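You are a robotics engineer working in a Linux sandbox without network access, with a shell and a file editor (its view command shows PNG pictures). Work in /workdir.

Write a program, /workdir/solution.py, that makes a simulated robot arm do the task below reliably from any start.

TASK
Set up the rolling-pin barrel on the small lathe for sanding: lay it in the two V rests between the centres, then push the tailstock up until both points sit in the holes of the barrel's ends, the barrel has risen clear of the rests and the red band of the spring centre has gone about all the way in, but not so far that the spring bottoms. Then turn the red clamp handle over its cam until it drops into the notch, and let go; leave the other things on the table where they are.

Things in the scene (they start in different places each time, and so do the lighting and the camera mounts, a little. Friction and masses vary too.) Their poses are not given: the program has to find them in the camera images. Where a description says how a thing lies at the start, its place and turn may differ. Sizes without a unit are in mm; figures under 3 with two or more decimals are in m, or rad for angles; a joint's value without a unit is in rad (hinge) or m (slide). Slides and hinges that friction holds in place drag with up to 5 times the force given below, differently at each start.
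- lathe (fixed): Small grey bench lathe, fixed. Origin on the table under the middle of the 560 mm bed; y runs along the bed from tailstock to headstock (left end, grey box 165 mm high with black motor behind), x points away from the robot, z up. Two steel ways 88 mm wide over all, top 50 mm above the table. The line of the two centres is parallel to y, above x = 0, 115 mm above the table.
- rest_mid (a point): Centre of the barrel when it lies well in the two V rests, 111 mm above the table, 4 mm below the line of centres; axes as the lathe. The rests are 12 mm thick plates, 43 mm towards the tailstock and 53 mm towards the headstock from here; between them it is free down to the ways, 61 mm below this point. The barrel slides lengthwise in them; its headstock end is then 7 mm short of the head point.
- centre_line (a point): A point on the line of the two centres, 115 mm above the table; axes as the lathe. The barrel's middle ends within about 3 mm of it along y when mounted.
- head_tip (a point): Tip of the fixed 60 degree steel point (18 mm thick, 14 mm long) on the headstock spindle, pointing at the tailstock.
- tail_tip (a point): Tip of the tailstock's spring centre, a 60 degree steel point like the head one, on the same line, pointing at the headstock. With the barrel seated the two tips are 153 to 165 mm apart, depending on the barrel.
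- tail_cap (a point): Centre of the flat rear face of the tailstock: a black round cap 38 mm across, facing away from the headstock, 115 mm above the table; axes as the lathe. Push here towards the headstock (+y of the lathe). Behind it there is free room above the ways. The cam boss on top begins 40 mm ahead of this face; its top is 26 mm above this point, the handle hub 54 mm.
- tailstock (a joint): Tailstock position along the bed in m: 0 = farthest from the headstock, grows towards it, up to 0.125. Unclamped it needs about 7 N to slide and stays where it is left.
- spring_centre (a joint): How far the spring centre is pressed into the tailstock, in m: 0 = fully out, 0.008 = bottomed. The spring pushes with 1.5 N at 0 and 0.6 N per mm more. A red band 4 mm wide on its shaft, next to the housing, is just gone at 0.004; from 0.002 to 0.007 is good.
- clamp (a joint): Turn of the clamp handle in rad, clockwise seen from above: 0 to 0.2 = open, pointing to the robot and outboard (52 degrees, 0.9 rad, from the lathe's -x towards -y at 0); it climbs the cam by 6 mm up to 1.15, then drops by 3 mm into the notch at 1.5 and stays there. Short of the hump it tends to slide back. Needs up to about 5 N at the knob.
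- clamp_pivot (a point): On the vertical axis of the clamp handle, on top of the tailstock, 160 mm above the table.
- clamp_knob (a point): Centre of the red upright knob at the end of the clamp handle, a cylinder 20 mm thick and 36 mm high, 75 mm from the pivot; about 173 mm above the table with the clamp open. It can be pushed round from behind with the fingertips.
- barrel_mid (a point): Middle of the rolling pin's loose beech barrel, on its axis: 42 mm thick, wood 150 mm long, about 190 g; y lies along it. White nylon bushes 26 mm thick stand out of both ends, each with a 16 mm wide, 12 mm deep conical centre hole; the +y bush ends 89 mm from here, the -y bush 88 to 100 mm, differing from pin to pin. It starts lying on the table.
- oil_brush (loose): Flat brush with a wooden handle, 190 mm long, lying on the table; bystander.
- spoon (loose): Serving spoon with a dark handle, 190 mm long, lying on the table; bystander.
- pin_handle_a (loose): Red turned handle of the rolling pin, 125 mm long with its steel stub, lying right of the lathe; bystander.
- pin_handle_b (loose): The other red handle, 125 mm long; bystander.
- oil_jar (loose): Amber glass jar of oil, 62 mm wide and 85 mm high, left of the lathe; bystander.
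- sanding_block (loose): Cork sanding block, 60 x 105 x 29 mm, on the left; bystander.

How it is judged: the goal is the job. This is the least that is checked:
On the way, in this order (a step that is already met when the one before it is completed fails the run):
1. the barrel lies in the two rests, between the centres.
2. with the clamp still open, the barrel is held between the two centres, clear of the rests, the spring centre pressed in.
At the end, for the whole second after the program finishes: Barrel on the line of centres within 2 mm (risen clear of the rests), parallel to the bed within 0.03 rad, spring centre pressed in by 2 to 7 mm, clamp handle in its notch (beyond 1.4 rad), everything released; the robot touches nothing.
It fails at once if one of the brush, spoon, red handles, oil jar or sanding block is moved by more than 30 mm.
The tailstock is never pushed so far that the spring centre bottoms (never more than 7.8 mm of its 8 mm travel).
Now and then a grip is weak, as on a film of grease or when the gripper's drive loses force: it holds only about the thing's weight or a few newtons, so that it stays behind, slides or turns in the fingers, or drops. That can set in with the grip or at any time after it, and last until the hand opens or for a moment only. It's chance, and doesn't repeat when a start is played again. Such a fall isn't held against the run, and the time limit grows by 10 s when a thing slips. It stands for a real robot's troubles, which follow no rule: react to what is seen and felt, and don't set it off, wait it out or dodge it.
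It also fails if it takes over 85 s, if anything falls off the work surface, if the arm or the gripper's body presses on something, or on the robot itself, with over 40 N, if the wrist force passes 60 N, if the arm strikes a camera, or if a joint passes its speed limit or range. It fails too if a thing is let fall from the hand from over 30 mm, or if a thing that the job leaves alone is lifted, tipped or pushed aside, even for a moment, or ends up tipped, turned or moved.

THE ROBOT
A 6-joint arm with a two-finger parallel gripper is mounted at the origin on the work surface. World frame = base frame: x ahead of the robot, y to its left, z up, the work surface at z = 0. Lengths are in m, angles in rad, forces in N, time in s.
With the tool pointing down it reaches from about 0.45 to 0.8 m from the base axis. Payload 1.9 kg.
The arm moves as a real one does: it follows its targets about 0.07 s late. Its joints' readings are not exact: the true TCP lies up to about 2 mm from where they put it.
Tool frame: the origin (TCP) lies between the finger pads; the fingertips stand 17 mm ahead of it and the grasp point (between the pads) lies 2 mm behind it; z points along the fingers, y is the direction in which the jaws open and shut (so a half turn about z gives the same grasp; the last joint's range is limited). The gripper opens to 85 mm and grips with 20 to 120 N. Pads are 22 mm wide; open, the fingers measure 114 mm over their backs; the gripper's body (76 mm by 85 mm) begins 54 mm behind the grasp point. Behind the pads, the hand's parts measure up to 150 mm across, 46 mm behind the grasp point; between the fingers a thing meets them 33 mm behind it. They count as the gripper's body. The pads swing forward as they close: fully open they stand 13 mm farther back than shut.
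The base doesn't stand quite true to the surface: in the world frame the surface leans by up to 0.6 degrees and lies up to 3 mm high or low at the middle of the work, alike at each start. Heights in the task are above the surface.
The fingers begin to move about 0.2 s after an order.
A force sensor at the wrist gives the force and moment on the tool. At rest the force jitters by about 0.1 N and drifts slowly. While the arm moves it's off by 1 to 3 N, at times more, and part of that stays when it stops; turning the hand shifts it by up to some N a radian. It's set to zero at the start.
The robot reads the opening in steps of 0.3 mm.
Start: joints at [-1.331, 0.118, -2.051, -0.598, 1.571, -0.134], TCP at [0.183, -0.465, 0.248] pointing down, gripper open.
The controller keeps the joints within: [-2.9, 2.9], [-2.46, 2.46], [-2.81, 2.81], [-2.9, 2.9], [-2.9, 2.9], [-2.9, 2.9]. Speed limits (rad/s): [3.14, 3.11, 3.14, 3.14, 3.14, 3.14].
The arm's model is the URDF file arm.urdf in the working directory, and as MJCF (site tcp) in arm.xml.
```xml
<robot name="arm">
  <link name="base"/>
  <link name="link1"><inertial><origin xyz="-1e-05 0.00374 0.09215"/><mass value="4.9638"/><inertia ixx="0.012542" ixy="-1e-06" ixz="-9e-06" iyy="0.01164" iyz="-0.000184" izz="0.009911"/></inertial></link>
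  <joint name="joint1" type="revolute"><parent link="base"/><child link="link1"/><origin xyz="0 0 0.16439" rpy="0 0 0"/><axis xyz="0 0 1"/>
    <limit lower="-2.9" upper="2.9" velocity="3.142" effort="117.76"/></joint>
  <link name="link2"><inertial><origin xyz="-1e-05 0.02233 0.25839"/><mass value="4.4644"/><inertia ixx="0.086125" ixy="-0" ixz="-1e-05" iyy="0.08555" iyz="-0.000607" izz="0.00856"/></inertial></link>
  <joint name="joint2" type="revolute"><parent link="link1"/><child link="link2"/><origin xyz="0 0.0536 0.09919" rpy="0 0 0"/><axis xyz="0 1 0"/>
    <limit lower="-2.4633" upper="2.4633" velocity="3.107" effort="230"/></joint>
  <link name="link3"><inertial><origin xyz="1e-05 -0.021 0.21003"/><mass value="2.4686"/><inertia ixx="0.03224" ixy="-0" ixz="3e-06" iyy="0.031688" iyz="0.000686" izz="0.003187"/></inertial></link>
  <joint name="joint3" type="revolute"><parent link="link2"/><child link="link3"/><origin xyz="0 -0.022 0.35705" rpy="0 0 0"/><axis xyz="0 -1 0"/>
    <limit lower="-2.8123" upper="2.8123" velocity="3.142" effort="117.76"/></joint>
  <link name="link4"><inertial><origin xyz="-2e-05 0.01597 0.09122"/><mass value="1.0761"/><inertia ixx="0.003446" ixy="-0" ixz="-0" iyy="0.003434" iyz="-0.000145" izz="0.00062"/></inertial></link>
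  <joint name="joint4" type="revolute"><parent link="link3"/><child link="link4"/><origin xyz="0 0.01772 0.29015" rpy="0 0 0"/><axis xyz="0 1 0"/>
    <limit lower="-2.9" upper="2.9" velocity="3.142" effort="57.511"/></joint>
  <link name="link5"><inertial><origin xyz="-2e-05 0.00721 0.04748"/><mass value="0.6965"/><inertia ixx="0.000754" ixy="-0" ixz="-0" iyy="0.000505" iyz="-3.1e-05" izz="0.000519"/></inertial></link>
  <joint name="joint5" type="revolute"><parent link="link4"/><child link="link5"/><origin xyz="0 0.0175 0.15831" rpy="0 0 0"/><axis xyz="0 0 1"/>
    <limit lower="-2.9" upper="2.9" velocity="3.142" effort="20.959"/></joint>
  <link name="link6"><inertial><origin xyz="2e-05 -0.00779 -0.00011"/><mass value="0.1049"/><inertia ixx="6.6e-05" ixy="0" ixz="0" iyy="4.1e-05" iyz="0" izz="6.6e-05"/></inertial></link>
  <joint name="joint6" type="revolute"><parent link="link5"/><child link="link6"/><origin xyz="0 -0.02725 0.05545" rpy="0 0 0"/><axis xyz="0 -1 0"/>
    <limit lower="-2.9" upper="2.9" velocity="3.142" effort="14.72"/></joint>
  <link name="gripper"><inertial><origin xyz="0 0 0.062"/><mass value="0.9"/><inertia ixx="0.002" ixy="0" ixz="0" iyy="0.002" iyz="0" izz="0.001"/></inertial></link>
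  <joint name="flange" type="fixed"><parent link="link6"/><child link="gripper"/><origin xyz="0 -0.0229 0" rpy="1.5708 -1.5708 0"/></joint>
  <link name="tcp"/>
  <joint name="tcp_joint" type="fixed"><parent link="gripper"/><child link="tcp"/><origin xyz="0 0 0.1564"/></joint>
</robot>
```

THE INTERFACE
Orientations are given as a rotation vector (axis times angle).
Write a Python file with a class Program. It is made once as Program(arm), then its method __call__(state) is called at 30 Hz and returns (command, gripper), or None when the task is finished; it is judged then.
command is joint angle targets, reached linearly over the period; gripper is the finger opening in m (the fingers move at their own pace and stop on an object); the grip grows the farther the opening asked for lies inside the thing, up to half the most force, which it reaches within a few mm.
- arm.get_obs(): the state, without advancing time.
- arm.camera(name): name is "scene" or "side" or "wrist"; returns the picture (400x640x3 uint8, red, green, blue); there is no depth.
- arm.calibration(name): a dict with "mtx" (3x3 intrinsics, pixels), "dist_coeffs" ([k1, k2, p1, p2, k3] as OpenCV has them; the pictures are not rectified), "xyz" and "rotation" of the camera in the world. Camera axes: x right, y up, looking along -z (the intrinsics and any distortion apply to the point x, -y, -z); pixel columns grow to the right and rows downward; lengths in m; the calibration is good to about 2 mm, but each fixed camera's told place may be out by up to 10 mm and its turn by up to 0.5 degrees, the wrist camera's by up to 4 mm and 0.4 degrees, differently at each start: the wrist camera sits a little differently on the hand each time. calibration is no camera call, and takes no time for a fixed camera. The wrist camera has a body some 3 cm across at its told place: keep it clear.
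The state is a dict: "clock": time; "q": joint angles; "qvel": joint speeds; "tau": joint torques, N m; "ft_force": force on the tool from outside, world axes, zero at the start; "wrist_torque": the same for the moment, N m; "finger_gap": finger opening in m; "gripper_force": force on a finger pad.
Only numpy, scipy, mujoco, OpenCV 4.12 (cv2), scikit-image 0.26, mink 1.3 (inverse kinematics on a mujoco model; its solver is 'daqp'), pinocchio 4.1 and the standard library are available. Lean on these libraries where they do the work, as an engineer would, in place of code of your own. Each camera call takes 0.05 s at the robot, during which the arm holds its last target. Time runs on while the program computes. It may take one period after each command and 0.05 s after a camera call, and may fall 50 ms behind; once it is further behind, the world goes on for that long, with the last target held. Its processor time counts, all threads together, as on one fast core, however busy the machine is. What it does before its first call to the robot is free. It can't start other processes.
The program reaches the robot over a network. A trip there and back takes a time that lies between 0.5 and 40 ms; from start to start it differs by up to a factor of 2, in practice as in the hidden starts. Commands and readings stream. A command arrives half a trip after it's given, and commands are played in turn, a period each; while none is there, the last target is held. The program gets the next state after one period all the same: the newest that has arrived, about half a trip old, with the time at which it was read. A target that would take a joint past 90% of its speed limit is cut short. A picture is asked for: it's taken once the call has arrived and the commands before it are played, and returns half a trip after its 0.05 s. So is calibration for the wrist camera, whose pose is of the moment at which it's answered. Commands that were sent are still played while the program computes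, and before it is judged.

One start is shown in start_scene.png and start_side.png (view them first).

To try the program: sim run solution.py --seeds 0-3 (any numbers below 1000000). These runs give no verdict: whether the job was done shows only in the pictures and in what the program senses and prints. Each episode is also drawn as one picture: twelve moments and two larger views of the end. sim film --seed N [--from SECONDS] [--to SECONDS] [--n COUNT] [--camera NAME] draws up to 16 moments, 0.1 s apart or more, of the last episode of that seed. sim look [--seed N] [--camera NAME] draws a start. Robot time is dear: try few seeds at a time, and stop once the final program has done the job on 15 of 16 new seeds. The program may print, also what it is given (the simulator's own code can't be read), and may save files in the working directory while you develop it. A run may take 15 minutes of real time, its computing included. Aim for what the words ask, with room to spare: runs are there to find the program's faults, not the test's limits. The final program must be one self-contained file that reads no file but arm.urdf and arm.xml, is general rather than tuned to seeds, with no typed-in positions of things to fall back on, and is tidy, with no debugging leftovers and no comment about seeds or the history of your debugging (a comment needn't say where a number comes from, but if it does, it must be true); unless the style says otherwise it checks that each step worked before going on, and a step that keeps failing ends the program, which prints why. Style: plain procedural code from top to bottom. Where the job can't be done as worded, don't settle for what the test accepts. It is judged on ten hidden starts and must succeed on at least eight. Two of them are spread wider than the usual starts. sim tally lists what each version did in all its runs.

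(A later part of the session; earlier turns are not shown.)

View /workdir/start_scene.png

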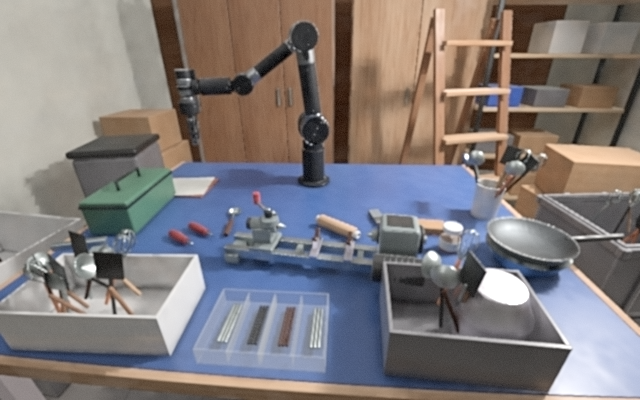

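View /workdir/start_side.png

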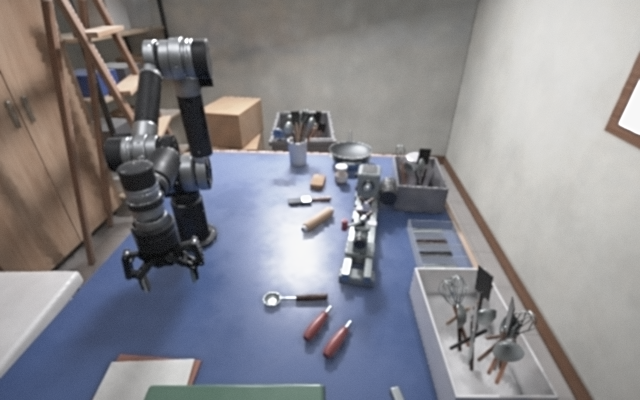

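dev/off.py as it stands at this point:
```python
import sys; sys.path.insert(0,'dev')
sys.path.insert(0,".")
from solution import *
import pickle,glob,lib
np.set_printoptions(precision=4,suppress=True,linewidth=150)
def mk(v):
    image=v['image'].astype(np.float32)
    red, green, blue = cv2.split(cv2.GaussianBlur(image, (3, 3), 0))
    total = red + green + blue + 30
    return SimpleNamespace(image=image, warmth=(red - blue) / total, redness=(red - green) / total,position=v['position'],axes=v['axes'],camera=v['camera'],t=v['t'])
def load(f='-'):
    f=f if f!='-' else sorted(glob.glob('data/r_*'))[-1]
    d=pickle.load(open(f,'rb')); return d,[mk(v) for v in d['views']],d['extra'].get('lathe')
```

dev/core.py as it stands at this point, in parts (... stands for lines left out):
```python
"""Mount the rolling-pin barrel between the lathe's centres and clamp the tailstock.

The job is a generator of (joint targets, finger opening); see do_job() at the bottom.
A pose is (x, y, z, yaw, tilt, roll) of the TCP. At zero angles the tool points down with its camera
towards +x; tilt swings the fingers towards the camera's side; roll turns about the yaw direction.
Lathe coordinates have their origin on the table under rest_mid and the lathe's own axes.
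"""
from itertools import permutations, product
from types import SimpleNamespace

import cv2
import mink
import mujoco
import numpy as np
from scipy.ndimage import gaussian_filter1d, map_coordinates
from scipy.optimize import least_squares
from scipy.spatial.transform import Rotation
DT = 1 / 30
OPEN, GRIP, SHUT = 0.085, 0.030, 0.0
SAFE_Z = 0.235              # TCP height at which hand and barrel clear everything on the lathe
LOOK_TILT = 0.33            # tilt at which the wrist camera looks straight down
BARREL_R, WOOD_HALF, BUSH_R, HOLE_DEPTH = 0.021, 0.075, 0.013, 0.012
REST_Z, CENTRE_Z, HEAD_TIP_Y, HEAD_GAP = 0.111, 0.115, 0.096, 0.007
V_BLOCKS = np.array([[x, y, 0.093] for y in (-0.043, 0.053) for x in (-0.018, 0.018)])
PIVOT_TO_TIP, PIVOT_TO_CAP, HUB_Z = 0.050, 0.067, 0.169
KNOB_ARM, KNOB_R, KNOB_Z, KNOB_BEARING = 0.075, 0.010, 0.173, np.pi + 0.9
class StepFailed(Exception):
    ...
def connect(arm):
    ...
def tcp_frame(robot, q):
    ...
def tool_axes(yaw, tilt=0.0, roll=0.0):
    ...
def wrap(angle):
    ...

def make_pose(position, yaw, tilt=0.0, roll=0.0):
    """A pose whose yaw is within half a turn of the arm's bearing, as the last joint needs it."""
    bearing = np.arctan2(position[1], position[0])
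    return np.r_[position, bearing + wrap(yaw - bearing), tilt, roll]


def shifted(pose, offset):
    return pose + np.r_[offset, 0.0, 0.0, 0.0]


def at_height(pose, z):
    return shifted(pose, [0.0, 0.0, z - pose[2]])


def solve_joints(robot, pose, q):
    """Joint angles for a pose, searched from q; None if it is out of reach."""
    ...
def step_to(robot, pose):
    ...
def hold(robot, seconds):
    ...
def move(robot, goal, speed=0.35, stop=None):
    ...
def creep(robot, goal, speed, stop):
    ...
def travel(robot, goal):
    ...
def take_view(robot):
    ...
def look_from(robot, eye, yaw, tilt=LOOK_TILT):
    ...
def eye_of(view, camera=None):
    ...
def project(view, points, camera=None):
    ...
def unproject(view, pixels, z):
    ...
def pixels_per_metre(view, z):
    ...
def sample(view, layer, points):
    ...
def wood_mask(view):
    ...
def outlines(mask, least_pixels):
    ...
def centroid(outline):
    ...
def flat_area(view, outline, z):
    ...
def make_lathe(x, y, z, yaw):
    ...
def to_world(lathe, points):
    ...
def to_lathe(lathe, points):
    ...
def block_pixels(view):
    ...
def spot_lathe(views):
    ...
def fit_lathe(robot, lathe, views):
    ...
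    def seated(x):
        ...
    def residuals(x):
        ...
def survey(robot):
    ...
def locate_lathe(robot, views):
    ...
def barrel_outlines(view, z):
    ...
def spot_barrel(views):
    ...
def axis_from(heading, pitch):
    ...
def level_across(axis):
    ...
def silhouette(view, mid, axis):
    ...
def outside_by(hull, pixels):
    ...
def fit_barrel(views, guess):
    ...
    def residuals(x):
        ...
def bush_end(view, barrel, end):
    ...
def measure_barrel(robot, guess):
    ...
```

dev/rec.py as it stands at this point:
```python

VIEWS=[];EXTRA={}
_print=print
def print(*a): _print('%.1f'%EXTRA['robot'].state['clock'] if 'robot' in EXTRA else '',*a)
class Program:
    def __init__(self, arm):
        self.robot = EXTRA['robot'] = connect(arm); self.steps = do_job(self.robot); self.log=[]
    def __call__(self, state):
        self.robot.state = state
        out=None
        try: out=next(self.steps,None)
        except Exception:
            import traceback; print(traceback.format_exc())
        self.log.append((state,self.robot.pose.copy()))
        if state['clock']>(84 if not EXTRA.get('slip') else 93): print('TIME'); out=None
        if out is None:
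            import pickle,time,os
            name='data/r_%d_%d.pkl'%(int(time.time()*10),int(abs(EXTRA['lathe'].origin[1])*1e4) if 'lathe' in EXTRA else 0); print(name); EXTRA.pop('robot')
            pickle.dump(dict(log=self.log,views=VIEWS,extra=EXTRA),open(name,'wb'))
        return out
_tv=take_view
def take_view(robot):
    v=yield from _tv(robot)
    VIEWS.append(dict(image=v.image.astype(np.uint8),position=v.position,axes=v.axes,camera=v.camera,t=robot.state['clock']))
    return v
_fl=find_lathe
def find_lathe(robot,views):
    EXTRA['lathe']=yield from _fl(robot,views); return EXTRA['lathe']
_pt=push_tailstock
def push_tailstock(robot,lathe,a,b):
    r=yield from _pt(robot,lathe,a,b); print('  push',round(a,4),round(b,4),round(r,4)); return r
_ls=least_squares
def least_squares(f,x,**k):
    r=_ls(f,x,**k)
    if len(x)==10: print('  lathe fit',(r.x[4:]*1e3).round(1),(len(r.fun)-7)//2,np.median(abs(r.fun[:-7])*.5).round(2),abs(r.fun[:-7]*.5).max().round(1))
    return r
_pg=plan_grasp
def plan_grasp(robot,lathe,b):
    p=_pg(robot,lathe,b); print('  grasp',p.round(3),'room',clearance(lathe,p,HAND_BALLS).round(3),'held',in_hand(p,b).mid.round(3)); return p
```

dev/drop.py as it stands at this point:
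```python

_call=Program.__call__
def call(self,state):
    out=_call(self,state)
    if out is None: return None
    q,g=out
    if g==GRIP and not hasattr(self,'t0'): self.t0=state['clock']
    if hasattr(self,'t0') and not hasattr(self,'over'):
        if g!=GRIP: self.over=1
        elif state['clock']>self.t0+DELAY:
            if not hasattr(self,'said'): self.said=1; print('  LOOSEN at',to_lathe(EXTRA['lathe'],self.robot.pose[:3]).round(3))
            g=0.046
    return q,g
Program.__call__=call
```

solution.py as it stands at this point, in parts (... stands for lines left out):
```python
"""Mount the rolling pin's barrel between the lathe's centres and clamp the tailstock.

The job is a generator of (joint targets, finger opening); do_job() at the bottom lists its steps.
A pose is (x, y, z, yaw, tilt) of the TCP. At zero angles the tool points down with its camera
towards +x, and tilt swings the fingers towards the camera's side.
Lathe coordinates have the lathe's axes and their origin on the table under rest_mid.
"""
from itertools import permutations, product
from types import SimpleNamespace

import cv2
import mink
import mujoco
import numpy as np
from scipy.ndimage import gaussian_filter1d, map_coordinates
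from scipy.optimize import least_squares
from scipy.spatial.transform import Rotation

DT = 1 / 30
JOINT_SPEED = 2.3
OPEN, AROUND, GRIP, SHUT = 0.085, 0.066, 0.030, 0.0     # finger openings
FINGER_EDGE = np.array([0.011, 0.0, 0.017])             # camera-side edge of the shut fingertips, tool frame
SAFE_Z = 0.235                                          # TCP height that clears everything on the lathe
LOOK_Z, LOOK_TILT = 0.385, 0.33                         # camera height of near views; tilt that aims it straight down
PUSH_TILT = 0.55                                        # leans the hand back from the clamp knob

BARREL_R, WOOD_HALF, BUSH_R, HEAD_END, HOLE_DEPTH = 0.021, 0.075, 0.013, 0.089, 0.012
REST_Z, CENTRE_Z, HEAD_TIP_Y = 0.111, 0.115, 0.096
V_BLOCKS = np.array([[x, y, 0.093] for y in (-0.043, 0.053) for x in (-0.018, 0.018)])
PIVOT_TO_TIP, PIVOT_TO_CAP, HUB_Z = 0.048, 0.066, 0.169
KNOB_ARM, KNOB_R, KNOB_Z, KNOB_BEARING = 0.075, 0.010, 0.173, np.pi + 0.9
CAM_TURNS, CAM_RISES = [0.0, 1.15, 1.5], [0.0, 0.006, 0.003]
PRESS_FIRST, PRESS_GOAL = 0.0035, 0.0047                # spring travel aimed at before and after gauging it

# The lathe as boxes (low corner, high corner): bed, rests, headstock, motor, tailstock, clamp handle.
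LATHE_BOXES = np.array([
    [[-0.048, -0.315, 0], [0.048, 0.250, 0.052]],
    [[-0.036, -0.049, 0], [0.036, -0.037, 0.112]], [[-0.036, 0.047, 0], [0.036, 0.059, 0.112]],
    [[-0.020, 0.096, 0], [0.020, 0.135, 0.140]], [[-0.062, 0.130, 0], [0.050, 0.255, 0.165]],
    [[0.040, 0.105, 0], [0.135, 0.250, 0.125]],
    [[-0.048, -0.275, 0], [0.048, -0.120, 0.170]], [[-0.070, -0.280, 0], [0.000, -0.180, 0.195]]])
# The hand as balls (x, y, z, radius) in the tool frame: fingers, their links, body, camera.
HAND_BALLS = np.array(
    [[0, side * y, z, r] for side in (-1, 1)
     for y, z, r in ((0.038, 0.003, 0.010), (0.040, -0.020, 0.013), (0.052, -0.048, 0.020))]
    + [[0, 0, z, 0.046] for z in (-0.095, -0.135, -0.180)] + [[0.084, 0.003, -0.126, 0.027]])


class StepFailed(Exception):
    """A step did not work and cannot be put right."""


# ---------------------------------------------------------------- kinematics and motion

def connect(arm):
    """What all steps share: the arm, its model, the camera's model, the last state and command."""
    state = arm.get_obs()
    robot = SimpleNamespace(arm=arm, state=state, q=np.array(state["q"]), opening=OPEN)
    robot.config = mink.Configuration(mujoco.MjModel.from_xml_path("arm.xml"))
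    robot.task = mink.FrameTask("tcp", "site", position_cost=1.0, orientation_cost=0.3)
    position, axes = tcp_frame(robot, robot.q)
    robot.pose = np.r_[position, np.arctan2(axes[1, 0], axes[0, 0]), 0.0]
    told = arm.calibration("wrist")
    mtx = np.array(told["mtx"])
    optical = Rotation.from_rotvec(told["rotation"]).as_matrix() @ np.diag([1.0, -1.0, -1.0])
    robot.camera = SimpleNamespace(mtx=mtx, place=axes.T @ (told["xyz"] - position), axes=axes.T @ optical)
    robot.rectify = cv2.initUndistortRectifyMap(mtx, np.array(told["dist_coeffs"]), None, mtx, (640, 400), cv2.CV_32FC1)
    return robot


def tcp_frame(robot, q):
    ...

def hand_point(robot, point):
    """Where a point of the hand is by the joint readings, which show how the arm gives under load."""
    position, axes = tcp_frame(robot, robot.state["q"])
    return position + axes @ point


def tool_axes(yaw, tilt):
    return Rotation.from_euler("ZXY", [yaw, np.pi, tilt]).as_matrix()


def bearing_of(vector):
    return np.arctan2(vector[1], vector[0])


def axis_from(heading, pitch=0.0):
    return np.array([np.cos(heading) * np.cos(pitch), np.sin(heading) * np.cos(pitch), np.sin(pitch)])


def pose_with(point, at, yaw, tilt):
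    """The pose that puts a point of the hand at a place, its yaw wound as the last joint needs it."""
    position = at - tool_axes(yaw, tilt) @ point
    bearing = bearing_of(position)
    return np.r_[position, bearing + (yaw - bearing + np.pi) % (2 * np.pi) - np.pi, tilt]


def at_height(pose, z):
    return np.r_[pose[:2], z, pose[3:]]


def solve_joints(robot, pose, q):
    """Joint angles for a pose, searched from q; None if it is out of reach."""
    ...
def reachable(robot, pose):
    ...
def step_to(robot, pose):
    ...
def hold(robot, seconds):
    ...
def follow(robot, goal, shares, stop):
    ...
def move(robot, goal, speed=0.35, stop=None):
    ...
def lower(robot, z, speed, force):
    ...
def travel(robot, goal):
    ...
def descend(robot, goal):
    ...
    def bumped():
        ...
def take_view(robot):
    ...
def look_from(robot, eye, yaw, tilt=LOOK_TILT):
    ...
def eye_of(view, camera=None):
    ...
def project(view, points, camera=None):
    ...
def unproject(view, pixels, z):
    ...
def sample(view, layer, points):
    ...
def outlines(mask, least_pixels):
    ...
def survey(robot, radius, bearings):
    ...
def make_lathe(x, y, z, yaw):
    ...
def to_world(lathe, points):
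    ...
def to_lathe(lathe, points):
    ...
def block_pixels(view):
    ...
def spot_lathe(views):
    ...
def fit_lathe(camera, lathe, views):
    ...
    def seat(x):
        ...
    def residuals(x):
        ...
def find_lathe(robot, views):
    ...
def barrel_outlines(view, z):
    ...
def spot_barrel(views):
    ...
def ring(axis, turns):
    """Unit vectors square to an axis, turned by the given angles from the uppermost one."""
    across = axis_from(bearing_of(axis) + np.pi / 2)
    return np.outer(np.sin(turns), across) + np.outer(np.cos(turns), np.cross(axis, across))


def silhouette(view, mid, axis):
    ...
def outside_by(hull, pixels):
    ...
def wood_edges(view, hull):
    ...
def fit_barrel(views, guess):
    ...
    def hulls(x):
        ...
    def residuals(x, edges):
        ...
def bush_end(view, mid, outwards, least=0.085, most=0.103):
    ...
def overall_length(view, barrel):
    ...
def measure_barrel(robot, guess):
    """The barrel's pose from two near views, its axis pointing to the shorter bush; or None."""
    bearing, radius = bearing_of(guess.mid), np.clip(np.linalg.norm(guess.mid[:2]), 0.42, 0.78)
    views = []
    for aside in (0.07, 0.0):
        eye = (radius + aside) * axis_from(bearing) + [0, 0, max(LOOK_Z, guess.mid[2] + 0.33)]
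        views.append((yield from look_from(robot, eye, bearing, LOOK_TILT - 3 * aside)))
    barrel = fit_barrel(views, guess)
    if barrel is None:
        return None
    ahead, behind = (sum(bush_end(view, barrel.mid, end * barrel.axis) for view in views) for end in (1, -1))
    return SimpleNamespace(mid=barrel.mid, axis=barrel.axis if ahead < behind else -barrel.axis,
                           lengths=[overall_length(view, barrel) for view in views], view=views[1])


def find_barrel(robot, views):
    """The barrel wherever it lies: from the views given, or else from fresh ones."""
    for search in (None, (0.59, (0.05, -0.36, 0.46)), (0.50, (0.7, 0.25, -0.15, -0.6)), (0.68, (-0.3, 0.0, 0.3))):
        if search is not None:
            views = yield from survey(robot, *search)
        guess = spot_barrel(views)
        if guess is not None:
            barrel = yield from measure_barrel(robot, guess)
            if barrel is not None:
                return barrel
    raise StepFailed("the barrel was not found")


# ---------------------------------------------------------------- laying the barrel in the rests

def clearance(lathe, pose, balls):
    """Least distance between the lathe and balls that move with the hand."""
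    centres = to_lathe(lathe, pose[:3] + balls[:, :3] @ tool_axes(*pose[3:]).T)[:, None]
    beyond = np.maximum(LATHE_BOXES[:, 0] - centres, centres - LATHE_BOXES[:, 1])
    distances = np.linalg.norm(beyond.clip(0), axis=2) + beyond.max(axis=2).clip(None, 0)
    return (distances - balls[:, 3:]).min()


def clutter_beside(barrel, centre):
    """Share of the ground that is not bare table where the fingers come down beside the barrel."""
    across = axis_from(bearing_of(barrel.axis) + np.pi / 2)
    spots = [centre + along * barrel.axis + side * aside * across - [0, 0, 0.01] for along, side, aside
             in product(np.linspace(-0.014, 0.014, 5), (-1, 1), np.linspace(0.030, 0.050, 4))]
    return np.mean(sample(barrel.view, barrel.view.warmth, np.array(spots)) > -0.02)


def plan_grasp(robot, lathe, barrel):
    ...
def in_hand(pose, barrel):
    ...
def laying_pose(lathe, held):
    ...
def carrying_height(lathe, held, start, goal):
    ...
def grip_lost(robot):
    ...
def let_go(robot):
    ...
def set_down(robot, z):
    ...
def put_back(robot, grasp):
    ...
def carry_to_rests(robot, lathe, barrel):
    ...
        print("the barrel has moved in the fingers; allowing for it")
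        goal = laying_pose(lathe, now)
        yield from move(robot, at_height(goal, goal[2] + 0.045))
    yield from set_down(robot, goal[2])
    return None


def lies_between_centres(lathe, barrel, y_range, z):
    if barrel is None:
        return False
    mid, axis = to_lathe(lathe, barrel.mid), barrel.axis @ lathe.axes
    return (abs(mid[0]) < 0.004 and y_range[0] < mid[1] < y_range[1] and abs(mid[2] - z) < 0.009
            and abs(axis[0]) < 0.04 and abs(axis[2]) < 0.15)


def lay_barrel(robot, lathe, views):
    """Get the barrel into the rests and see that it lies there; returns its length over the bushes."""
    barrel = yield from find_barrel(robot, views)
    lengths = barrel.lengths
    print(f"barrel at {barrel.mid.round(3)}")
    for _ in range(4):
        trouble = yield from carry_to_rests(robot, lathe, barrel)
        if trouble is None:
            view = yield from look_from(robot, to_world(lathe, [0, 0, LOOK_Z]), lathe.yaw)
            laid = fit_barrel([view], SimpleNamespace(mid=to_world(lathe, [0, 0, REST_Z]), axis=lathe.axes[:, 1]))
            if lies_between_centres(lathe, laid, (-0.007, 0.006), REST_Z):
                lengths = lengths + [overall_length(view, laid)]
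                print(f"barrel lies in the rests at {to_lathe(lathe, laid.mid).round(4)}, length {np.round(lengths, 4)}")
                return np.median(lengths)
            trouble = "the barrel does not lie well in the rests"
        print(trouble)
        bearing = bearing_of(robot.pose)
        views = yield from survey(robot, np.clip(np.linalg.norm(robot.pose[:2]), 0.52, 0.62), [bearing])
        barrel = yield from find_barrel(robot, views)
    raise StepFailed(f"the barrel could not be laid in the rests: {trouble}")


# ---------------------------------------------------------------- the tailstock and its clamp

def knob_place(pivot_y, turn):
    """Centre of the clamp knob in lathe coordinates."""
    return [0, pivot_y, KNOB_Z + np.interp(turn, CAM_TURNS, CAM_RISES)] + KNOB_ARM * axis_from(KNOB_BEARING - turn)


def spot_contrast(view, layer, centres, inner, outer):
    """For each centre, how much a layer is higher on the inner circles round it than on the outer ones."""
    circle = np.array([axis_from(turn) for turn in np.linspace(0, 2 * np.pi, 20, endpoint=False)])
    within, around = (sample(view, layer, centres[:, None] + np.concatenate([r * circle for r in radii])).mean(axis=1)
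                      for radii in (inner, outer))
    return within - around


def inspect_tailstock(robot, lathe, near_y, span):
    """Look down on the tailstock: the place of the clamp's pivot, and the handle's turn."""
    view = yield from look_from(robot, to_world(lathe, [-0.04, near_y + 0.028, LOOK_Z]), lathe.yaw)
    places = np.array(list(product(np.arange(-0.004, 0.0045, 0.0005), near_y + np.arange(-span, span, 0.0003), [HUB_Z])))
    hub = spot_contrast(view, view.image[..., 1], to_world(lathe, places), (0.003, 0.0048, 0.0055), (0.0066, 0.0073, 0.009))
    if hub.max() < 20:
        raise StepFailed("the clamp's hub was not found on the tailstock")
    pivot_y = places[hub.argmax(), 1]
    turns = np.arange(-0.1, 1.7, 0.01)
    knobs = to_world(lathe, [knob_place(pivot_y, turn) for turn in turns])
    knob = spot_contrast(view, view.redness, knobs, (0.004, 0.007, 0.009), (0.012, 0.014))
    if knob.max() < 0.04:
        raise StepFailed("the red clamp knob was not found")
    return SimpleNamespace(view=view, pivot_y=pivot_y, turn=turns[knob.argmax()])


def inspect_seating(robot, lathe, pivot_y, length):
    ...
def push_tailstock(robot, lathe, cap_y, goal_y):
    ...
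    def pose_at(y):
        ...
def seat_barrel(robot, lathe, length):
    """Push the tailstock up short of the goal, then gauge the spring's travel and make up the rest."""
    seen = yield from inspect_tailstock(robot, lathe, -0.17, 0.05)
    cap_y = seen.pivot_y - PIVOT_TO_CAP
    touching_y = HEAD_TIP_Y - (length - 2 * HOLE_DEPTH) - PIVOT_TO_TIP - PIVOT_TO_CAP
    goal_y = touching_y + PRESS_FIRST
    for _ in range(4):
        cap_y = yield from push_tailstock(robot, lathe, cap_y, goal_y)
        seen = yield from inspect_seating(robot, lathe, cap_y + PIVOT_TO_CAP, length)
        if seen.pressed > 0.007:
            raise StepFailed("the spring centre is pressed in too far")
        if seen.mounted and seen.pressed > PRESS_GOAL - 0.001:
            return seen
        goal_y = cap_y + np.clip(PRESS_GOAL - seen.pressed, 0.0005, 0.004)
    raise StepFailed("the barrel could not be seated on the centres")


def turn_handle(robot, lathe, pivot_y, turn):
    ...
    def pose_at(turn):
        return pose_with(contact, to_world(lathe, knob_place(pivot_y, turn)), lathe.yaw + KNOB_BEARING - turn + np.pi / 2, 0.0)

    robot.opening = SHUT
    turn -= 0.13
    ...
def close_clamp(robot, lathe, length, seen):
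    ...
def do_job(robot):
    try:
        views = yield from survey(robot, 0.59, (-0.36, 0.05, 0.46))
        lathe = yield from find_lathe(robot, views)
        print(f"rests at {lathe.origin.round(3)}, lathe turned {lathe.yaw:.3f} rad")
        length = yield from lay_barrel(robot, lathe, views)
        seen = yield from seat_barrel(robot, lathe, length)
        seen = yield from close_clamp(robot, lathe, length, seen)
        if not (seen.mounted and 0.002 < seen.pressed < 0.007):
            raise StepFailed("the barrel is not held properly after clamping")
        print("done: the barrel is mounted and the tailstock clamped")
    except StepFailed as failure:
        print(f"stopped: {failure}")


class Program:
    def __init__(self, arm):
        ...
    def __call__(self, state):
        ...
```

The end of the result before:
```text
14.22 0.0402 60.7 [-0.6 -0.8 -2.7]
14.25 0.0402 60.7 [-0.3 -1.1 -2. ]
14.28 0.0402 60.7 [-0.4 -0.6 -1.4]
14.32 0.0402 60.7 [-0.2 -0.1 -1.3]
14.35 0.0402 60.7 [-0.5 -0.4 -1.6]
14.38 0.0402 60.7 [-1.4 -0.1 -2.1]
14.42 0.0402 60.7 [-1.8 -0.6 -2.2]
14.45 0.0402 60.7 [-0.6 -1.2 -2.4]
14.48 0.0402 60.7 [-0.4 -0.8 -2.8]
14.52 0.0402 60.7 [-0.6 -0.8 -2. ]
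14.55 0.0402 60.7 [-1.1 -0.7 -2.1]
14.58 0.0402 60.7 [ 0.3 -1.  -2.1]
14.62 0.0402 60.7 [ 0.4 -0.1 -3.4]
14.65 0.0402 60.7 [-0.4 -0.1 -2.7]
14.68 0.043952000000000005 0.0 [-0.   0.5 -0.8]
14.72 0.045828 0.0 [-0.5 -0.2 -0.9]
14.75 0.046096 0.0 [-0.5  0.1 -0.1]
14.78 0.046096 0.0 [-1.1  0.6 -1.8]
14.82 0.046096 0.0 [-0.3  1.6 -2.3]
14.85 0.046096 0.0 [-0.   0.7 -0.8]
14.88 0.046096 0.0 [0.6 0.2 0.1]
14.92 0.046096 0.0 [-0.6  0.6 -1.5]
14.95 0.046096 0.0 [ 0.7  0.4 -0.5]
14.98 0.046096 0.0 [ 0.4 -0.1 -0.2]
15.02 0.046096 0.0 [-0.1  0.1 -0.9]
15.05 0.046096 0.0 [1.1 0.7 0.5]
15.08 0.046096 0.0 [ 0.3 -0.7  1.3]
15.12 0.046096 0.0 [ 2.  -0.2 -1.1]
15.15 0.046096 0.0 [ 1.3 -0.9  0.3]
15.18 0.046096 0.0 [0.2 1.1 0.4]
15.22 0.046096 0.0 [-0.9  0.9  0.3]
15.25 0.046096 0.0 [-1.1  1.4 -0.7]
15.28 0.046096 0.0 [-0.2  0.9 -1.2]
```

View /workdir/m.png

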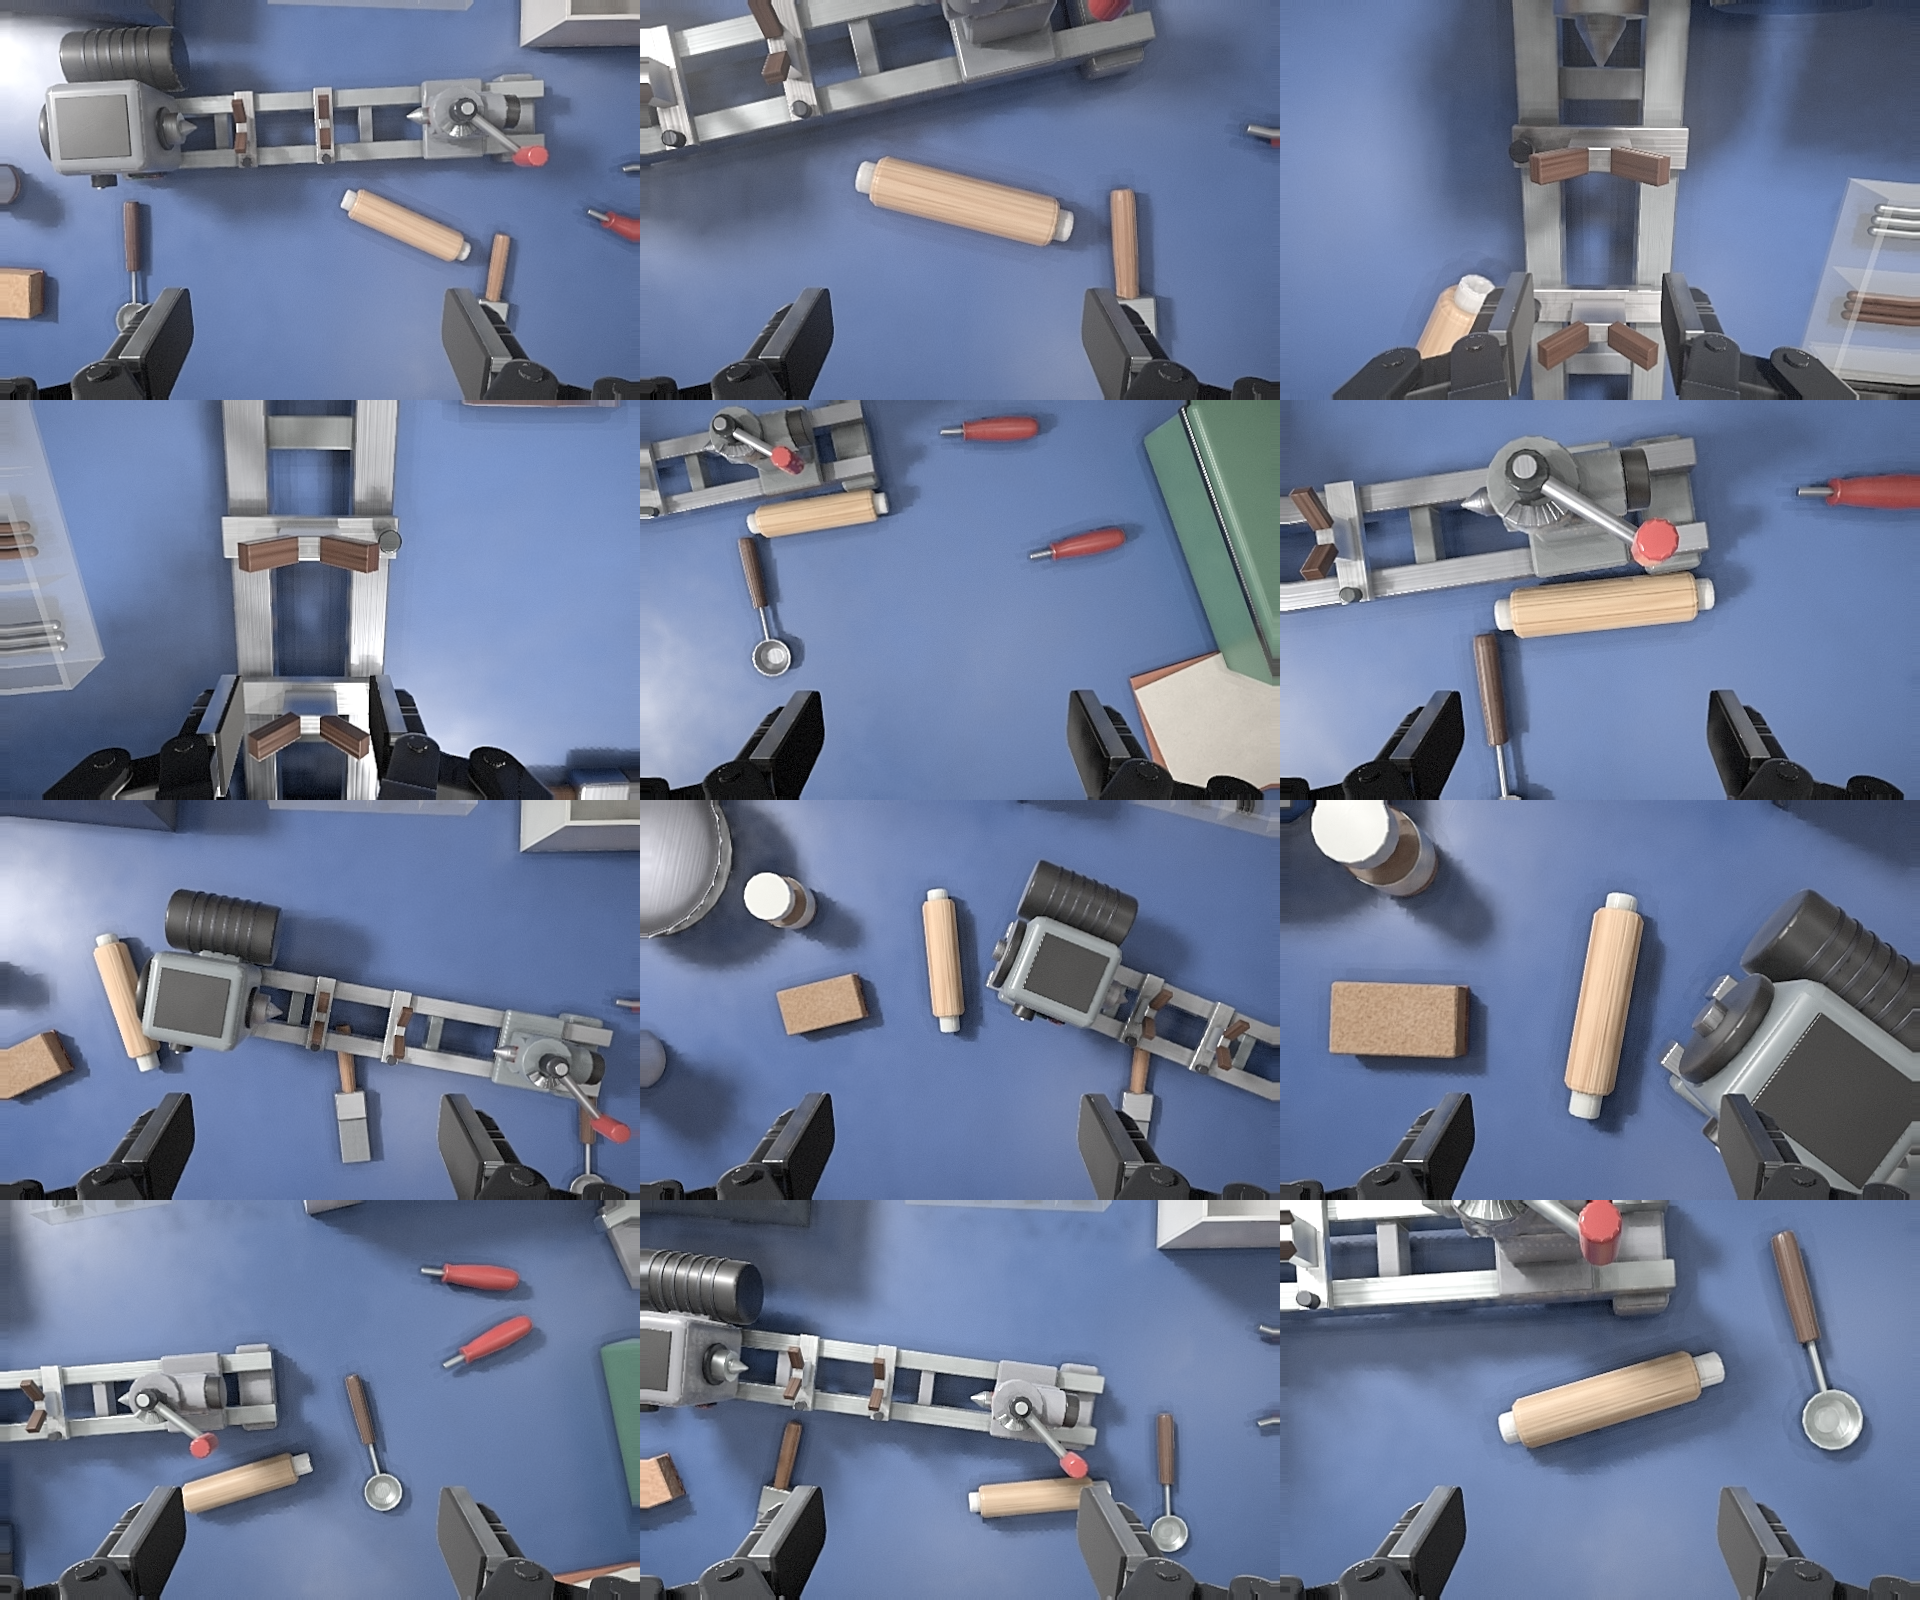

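```bash
cd /workdir; python - <<'E'
s=open('solution.py').read()
def rep(a,b):
    global s
    assert s.count(a)==1,(s.count(a),a); s=s.replace(a,b)
def between(a,b,new):
    global s
    i=s.index(a);j=s.index(b,i);s=s[:i]+new+s[j:]
rep('''A pose is (x, y, z, yaw, tilt) of the TCP. At zero angles the tool points down with its camera
towards +x, and tilt swings the fingers towards the camera's side.
''','''A pose is (x, y, z, yaw, tilt, roll) of the TCP. At zero angles the tool points down with its camera
towards +x; tilt swings the fingers towards the camera's side and roll swings them sideways.
''')
rep("OPEN, AROUND, GRIP, SHUT = 0.085, 0.066, 0.030, 0.0     # finger openings\n","OPEN, SHUT, SQUEEZE = 0.085, 0.0, 0.012                 # finger openings; how far inside a thing to close\n")
between("# The lathe as boxes","\n\nclass StepFailed",'''# Parts of the lathe as boxes that stand on the table: least and most x, least and most y, top.
FIXED_BOXES = np.array([
    [-0.046, 0.046, -0.315, 0.246, 0.052],      # bed
    [-0.048, 0.046, -0.054, -0.032, 0.070],     # foot of the tail rest
    [-0.048, 0.046, 0.042, 0.064, 0.070],       # foot of the head rest
    [-0.036, 0.036, -0.049, -0.037, 0.112],     # tail rest
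    [-0.036, 0.036, 0.047, 0.059, 0.112],       # head rest
    [-0.020, 0.020, 0.096, 0.135, 0.140],       # spindle
    [-0.048, 0.048, 0.130, 0.242, 0.165],       # headstock
    [-0.064, 0.000, 0.140, 0.220, 0.120],       # switches
    [-0.040, 0.040, 0.240, 0.260, 0.155],       # handwheel
    [0.040, 0.135, 0.105, 0.240, 0.125]])       # motor
TAILSTOCK_BOXES = np.array([                    # y counts from the clamp's pivot
    [-0.049, 0.049, -0.060, 0.015, 0.068],      # foot
    [-0.028, 0.028, -0.068, 0.030, 0.150],      # housing and cam
    [-0.013, 0.013, -0.013, 0.013, 0.172],      # hub
    [-0.010, 0.010, 0.030, 0.050, 0.125]])      # spring centre
''')
rep("np.arctan2(axes[1, 0], axes[0, 0]), 0.0]","bearing_of(axes[:, 0]), 0.0, 0.0]")
rep('''def tool_axes(yaw, tilt):
    return Rotation.from_euler("ZXY", [yaw, np.pi, tilt])''','''def tool_axes(yaw, tilt, roll):
    return Rotation.from_euler("ZXY", [yaw, np.pi + roll, tilt])''')
rep("def pose_with(point, at, yaw, tilt):","def pose_with(point, at, yaw, tilt=0.0, roll=0.0):")
rep("at - tool_axes(yaw, tilt) @ point","at - tool_axes(yaw, tilt, roll) @ point")
rep("% (2 * np.pi) - np.pi, tilt]","% (2 * np.pi) - np.pi, tilt, roll]")
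rep('''def at_height(pose, z):''','''def shifted(pose, offset):
    return np.r_[pose[:3] + offset, pose[3:]]


def at_height(pose, z):''')
rep('''lengths=[overall_length(view, barrel) for view in views], view=views[1])''','''lengths=[overall_length(view, barrel) for view in views], views=views)''')
rep('''            if barrel is not None:
                return barrel
''','''            if barrel is not None:
                barrel.views += views
                return barrel
''')
between("def clearance(","def lies_between_centres",'''def lathe_boxes(tailstock):
    """All of the lathe's boxes, with the tailstock and its handle where they were seen."""
    pivot, knob = np.array([0.0, tailstock.pivot_y]), knob_place(tailstock.pivot_y, tailstock.turn)[:2]
    handle = [np.r_[np.repeat(pivot + share * (knob - pivot), 2) + 0.011 * np.array([-1, 1, -1, 1]), top]
              for share, top in ((0.4, 0.168), (0.7, 0.168), (1.0, 0.194))]
    return np.vstack([FIXED_BOXES, TAILSTOCK_BOXES + tailstock.pivot_y * np.array([0, 0, 1, 1, 0]), handle])


def hand_balls(opening):
    """The hand as balls (x, y, z, radius) in the tool frame: both fingers with their links, body, camera."""
    pad = opening / 2
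    finger = np.array([[-0.006, pad + 0.004, 0.006, 0.006], [0.006, pad + 0.004, 0.006, 0.006],
                       [-0.004, pad + 0.006, -0.014, 0.009], [0.004, pad + 0.006, -0.014, 0.009],
                       [0.0, pad + 0.006, -0.034, 0.013], [0.0, 0.031 + 0.66 * pad, -0.050, 0.018],
                       [0.0, 0.056, -0.085, 0.017]])
    body = [[0.0, 0.0, z, 0.046] for z in (-0.095, -0.135, -0.180)]
    return np.vstack([finger, finger * [1, -1, 1, 1], body, [0.084, 0.003, -0.126, 0.027]])


def loaded_balls(grasp):
    barrel = [np.r_[grasp.held.mid + along * grasp.held.axis, BARREL_R] for along in np.linspace(-0.078, 0.078, 9)]
    return np.vstack([hand_balls(grasp.width), barrel])


def clearance(lathe, pose, balls):
    """Least distance between the lathe and balls that move with the hand."""
    centres = to_lathe(lathe, pose[:3] + balls[:, :3] @ tool_axes(*pose[3:]).T)[:, None]
    beyond = centres - lathe.boxes[:, [1, 3, 4]]
    beyond[..., :2] = np.maximum(beyond[..., :2], lathe.boxes[:, [0, 2]] - centres[..., :2])
    distances = np.linalg.norm(beyond.clip(0), axis=2) + beyond.max(axis=2).clip(None, 0)
    return (distances - balls[:, 3:]).min()


def occupied(views, points):
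    """Share of the points that may lie inside something, as no view shows bare table behind them."""
    free = np.zeros(len(points), bool)
    for view in views:
        pixels = project(view, points)
        pictured = np.all((pixels > 0) & (pixels < view.warmth.shape[::-1]), axis=1)
        free |= pictured & (sample(view, view.warmth, points) < -0.03)
    return 1 - free.mean()


def in_hand(pose, barrel):
    axes = tool_axes(*pose[3:])
    return SimpleNamespace(mid=(barrel.mid - pose[:3]) @ axes, axis=barrel.axis @ axes)


def plan_grasp(robot, lathe, barrel):
    """The plainest grasp that keeps clear of the lathe and other things; near an end only if it must be."""
    holds = [(shift, 2 * BARREL_R, 0.064) for shift in (0.0, 0.008, 0.016, -0.012, 0.05, -0.05)]
    holds += [(shift, 2 * BUSH_R, 0.036) for shift in (0.089, -0.089)]
    options = []
    for facing, lean, roll, (shift, width, opening) in product((1, -1), (0.0, 0.3), (0.0, 0.17, -0.17, 0.34, -0.34), holds):
        ahead, central = facing * barrel.axis, abs(shift) < 0.02
        depth = 0.002 + 0.012 * abs(roll) + 0.007 * lean
        pose = pose_with(np.array([0, 0, depth]), barrel.mid + shift * ahead, bearing_of(ahead), np.arcsin(ahead[2]) + lean, roll)
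        balls = hand_balls(opening)
        room = clearance(lathe, pose, balls)
        if room > -0.001:
            cost = (300 * max(0.0, 0.015 - room) + 2 * lean + 3 * abs(roll) + 0.1 * abs(pose[3] - robot.pose[3])
                    + (30 * abs(shift - 0.03 * lean) if central else 8 + 30 * abs(shift)))
            options.append((cost, SimpleNamespace(pose=pose, width=width, opening=opening, central=central, balls=balls)))

    best, least = None, np.inf
    for cost, grasp in sorted(options, key=lambda option: option[0]):
        if cost >= least:
            break
        skin = np.concatenate([grasp.balls[:, :3] + np.outer(grasp.balls[:, 3] + 0.004, side) for side in
                               ([1, 0, 0], [-1, 0, 0], [0, 1, 0], [0, -1, 0])])
        skin = skin[np.abs(skin[:, 1]) > grasp.opening / 2]
        cost += 30 * occupied(barrel.views, grasp.pose[:3] + skin @ tool_axes(*grasp.pose[3:]).T)
        if cost < least and reachable(robot, grasp.pose) and reachable(robot, at_height(grasp.pose, SAFE_Z)):
            best, least = grasp, cost
    if best is None:
        raise StepFailed("the barrel lies where the hand cannot get round it")
    best.held = in_hand(best.pose, barrel)
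    return best


def away_from(lathe, position):
    return np.copysign(1.0, to_lathe(lathe, position)[0]) * lathe.axes[:, 0]


def lifted_pose(lathe, grasp):
    """A little above the grasp, and out from under whatever overhangs the barrel."""
    above = shifted(grasp.pose, [0, 0, 0.06])
    for out in (0.0, 0.02, 0.04, 0.06):
        pose = shifted(above, out * away_from(lathe, above[:3]))
        if clearance(lathe, pose, loaded_balls(grasp)) > 0.004:
            return pose
    return above


def laying_pose(lathe, held):
    """The pose in which the held barrel lies in the rests, its shorter bush towards the headstock."""
    facing = np.sign(held.axis[0])
    tilt = np.arctan(held.axis[2] / held.axis[0])
    return pose_with(held.mid * [1, 0, 1], to_world(lathe, [0, 0, REST_Z]), lathe.yaw + facing * np.pi / 2, tilt)


def carrying_height(lathe, grasp, start, goal):
    """The lowest height at which hand and barrel pass over the lathe's parts on their way."""
    balls = loaded_balls(grasp)
    wanted = min(0.018, clearance(lathe, start, balls))
    for z in np.arange(max(start[2], goal[2] + 0.048), SAFE_Z, 0.02):
        if all(clearance(lathe, at_height(pose, z), balls) >= wanted for pose in np.linspace(start, goal, 20)):
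            return z
    return SAFE_Z


def let_go(robot, grasp):
    robot.opening = grasp.opening
    yield from hold(robot, 0.6)


def grip_lost(robot, grasp):
    return abs(robot.state["finger_gap"] - grasp.width) > 0.006


def take_hold(robot, grasp):
    """Come down round the barrel and close on it. Returns what went wrong, or None."""
    robot.opening = grasp.opening
    if not (yield from descend(robot, grasp.pose)):
        return "the fingers met something on their way down"
    yield from hold(robot, 0.1)
    robot.opening = grasp.width - SQUEEZE
    yield from hold(robot, 0.8)
    if grip_lost(robot, grasp) or robot.state["gripper_force"] < 15:
        yield from let_go(robot, grasp)
        return "the fingers did not get a firm grip"
    return None


def carry(robot, grasp, waypoints):
    """Move the held barrel; returns False, with the fingers opened, if it is lost on the way."""
    for waypoint in waypoints:
        if (yield from move(robot, waypoint, 0.25, lambda: grip_lost(robot, grasp))):
            yield from let_go(robot, grasp)
            return False
    return True


def set_down(robot, grasp, z):
    """Lower the held barrel until it touches, at about TCP height z, and let go of it."""
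    rest = robot.state["ft_force"]
    if not (yield from move(robot, at_height(robot.pose, z + 0.009), 0.06, lambda: robot.state["ft_force"][2] - rest[2] > 8)):
        yield from lower(robot, z - 0.008, 0.010, 2.5)
    yield from let_go(robot, grasp)


def move_into_the_open(robot, lathe, barrel, grasp):
    """Put a barrel that could only be taken by an end on bare table nearby."""
    flat = axis_from(bearing_of(barrel.axis))
    across = np.cross(flat, [0, 0, 1])
    patch = np.array([np.r_[barrel.mid[:2], lathe.origin[2]] + along * flat + aside * across
                      for along, aside in product(np.linspace(-0.11, 0.11, 23), np.linspace(-0.05, 0.05, 9))])
    offsets = [out * away_from(lathe, barrel.mid) + along * lathe.axes[:, 1]
               for out, along in product(np.arange(0.08, 0.19, 0.025), np.arange(-0.15, 0.16, 0.03))]
    offsets.sort(key=lambda offset: 5 * occupied(barrel.views, patch + offset) + np.linalg.norm(offset))
    lifted = lifted_pose(lathe, grasp)
    table_z = grasp.pose[2] - barrel.mid[2] + lathe.origin[2] + BARREL_R
    goals = (at_height(shifted(grasp.pose, offset), table_z) for offset in offsets)
    goal = next((pose for pose in goals if reachable(robot, pose)), None)
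    if goal is None:
        raise StepFailed("there is no free place to put the barrel")
    if (yield from carry(robot, grasp, [shifted(grasp.pose, [0, 0, 0.04]), lifted, at_height(goal, lifted[2])])):
        yield from set_down(robot, grasp, goal[2])


def carry_to_rests(robot, lathe, grasp):
    """Take the held barrel to the rests and lay it in. Returns what went wrong, or None."""
    held, lifted = grasp.held, lifted_pose(lathe, grasp)
    goal = laying_pose(lathe, held)
    z = carrying_height(lathe, grasp, lifted, goal)
    path = [at_height(lifted, z), at_height(goal, z), shifted(goal, [0, 0, 0.045])]
    if not np.allclose(lifted[:2], grasp.pose[:2]):
        path.insert(0, lifted)
    if not (yield from carry(robot, grasp, path)):
        return "the barrel slipped out of the fingers"

    view = yield from take_view(robot)
    if grip_lost(robot, grasp):
        yield from let_go(robot, grasp)
        return "the barrel slipped out of the fingers"
    axes = tool_axes(*robot.pose[3:])
    seen = fit_barrel([view], SimpleNamespace(mid=robot.pose[:3] + axes @ held.mid, axis=axes @ held.axis))
    now = seen and in_hand(robot.pose, seen)
    if now is None or abs(now.mid[0] - held.mid[0]) > 0.016 or np.linalg.norm(now.axis - held.axis) > 0.35:
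        way_back = [at_height(goal, SAFE_Z), at_height(lifted, SAFE_Z), shifted(lifted, [0, 0, 0.03])]
        if (yield from carry(robot, grasp, way_back)):
            yield from lower(robot, grasp.pose[2], 0.03, 4.0)
            yield from let_go(robot, grasp)
        return "the barrel moved too far in the fingers"
    if np.any(np.abs(now.mid - held.mid) > [0.004, 0.004, 0.007]) or np.linalg.norm(now.axis - held.axis) > 0.1:
        print("the barrel has moved in the fingers; allowing for it")
        goal = laying_pose(lathe, now)
        yield from move(robot, shifted(goal, [0, 0, 0.045]))
    yield from set_down(robot, grasp, goal[2])
    return None


''')
between("def lay_barrel(","# ---------------------------------------------------------------- the tailstock and",'''def lay_barrel(robot, lathe, views):
    """Get the barrel into the rests and see that it lies there; returns its length over the bushes."""
    lengths = []
    for attempt in range(5):
        if attempt:
            radius = np.clip(np.linalg.norm(robot.pose[:2]), 0.52, 0.62)
            views = yield from survey(robot, radius, [bearing_of(robot.pose)])
        barrel = yield from find_barrel(robot, views)
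        lengths = lengths or barrel.lengths
        grasp = plan_grasp(robot, lathe, barrel)
        trouble = yield from take_hold(robot, grasp)
        if trouble is None and not grasp.central:
            yield from move_into_the_open(robot, lathe, barrel, grasp)
            trouble = "the barrel had to be moved into the open first"
        trouble = trouble or (yield from carry_to_rests(robot, lathe, grasp))
        if trouble is None:
            view = yield from look_from(robot, to_world(lathe, [0, 0, LOOK_Z]), lathe.yaw)
            laid = fit_barrel([view], SimpleNamespace(mid=to_world(lathe, [0, 0, REST_Z]), axis=lathe.axes[:, 1]))
            if lies_between_centres(lathe, laid, (-0.007, 0.006), REST_Z):
                length = np.median(lengths + [overall_length(view, laid)])
                print(f"the barrel lies in the rests; it is {length * 1000:.1f} mm long")
                return length
            trouble = "the barrel does not lie well in the rests"
        print(trouble)
    raise StepFailed(f"the barrel could not be laid in the rests: {trouble}")


''')
rep("def inspect_tailstock(robot, lathe, near_y, span):","def inspect_tailstock(robot, lathe, near_y=-0.175, span=0.05):")
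rep("inspect_tailstock(robot, lathe, -0.17, 0.05)","inspect_tailstock(robot, lathe)")
rep("+ np.pi / 2, 0.0)\n\n    robot.opening = SHUT\n    turn","+ np.pi / 2)\n\n    robot.opening = SHUT\n    turn")
rep('''        length = yield from lay_barrel(''','''        lathe.boxes = lathe_boxes((yield from inspect_tailstock(robot, lathe)))
        length = yield from lay_barrel(''')
open('solution.py','w').write(s)
s=open('dev/rec.py').read()
between("_pg=plan_grasp","\0" if 0 else "return p",'''_pg=plan_grasp
def plan_grasp(robot,lathe,b):
    p=_pg(robot,lathe,b); print('  grasp',to_lathe(lathe,b.mid).round(3),(b.axis@lathe.axes).round(2),p.pose[3:].round(2),'room',clearance(lathe,p.pose,p.balls).round(3),'held',p.held.mid.round(3),np.round(b.lengths,4)); ''')
s+='''np.set_printoptions(suppress=True)
_ih=in_hand
def in_hand(p,b):
    r=_ih(p,b)
    if not hasattr(b,'views'): print('  in hand',r.mid.round(4),r.axis.round(2))
    return r
_lb=lies_between_centres
def lies_between_centres(l,b,y,z):
    r=_lb(l,b,y,z)
    if not r or z==REST_Z: print('  lies',b and (to_lathe(l,b.mid).round(4),(b.axis@l.axes).round(3)))
    return r
'''
open('dev/rec.py','w').write(s)
s=open('dev/drop.py').read()
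s=s.replace("g==GRIP","0.02<g<0.031").replace("g!=GRIP","g>0.031").replace("elif state['clock']>self.t0+DELAY:","elif self.t0+DELAY+0.5>state['clock']>self.t0+DELAY:")
open('dev/drop.py','w').write(s)
E
cat > dev/g10.py <<'E'
from off import *
import time,solution
class A:
    def get_obs(s): return dict(q=[-1.331, 0.118, -2.051, -0.598, 1.571, -0.134])
    def calibration(s,n): return dict(mtx=np.eye(3),rotation=[0,0,0],xyz=np.zeros(3),dist_coeffs=np.zeros(5))
robot=connect(A());robot.pose[3]=0
for f in sorted(glob.glob('data/r_*'))[2:]:
    d,V,la=load(f)
    la.boxes=lathe_boxes(SimpleNamespace(pivot_y=-.183,turn=.1))
    for pair,sv in [(V[5:7],V[:3])]+([(V[9:11],V[8:9])] if '_721' in f else []):
        b=fit_barrel(pair,spot_barrel(sv));b.views=pair+sv;t=time.time()
        try:
            g=plan_grasp(robot,la,b);l=lifted_pose(la,g);goal=laying_pose(la,g.held)
            print(f[5:],to_lathe(la,b.mid).round(3),(b.axis@la.axes).round(2),g.pose[3:].round(2),clearance(la,g.pose,g.balls).round(3),g.held.mid.round(3),(l-g.pose)[:2].round(2),round(carrying_height(la,g,l,goal),3),round(time.time()-t,2))
        except StepFailed as e: print(f,e,to_lathe(la,b.mid),b.axis@la.axes)
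E
python dev/g10.py
```

```text
r_17992185218_137.pkl [-0.125 -0.269  0.022] [ 0.02  1.   -0.  ] [-1.72  0.    0.17] 0.018 [-0.008  0.     0.004] [0. 0.] 0.235 0.02
r_17992187100_965.pkl [-0.184 -0.039  0.023] [0.97 0.26 0.02] [0.14 0.02 0.  ] 0.055 [-0.    -0.     0.002] [0. 0.] 0.18 0.02
r_17992187493_1343.pkl [-0.18  -0.161  0.02 ] [0.97 0.24 0.  ] [0.38 0.   0.  ] 0.044 [-0.    -0.     0.002] [0. 0.] 0.183 0.02
r_17992189721_965.pkl [-0.184 -0.039  0.023] [0.97 0.26 0.02] [0.14 0.02 0.  ] 0.055 [-0.    -0.     0.002] [0. 0.] 0.18 0.02
r_17992189740_1204.pkl [-0.108 -0.411  0.021] [0.98 0.19 0.  ] [0.12 0.   0.  ] 0.069 [-0.     0.     0.002] [0. 0.] 0.235 0.01
r_17992189748_1695.pkl [-0.103 -0.409  0.02 ] [-0.87  0.5  -0.01] [-0.56  0.01  0.  ] 0.044 [-0.     0.     0.002] [0. 0.] 0.235 0.02
r_17992189853_254.pkl [-0.078  0.357  0.021] [0.56 0.82 0.04] [0.99 0.04 0.  ] 0.046 [ 0.    -0.     0.002] [0. 0.] 0.222 0.02
r_17992190278_1390.pkl [-0.167  0.153  0.021] [-0.79  0.61 -0.01] [-0.74  0.01  0.  ] 0.035 [-0.     0.     0.002] [0. 0.] 0.201 0.02
r_17992190309_1942.pkl [-0.104 -0.51   0.021] [0.84 0.55 0.  ] [0.67 0.   0.  ] 0.153 [-0.    -0.     0.002] [0. 0.] 0.235 0.02
r_17992191191_746.pkl [-0.133 -0.145  0.021] [ 0.45  0.89 -0.  ] [ 1.19 -0.    0.  ] 0.019 [0.    0.    0.002] [0. 0.] 0.184 0.02
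r_17992191410_721.pkl [-0.181 -0.394  0.021] [ 0.12  0.99 -0.01] [ 1.34 -0.01  0.  ] 0.094 [-0.     0.     0.002] [0. 0.] 0.235 0.02
r_17992191410_721.pkl [-0.075 -0.229  0.02 ] [0.05 1.   0.01] [ 1.42  0.31 -0.34] 0.007 [0.085 0.    0.035] [-0.02  0.  ] 0.235 0.02
r_17992191518_192.pkl [-0.031  0.309  0.02 ] [0.89 0.45 0.01] [ 0.33  0.01 -0.34] 0.011 [-0.016 -0.     0.006] [0. 0.] 0.225 0.02
r_17992191622_1679.pkl [-0.127 -0.257  0.023] [-0.22  0.98 -0.01] [-1.44  0.01  0.34] 0.016 [ 0.    -0.     0.006] [0. 0.] 0.235 0.02
```

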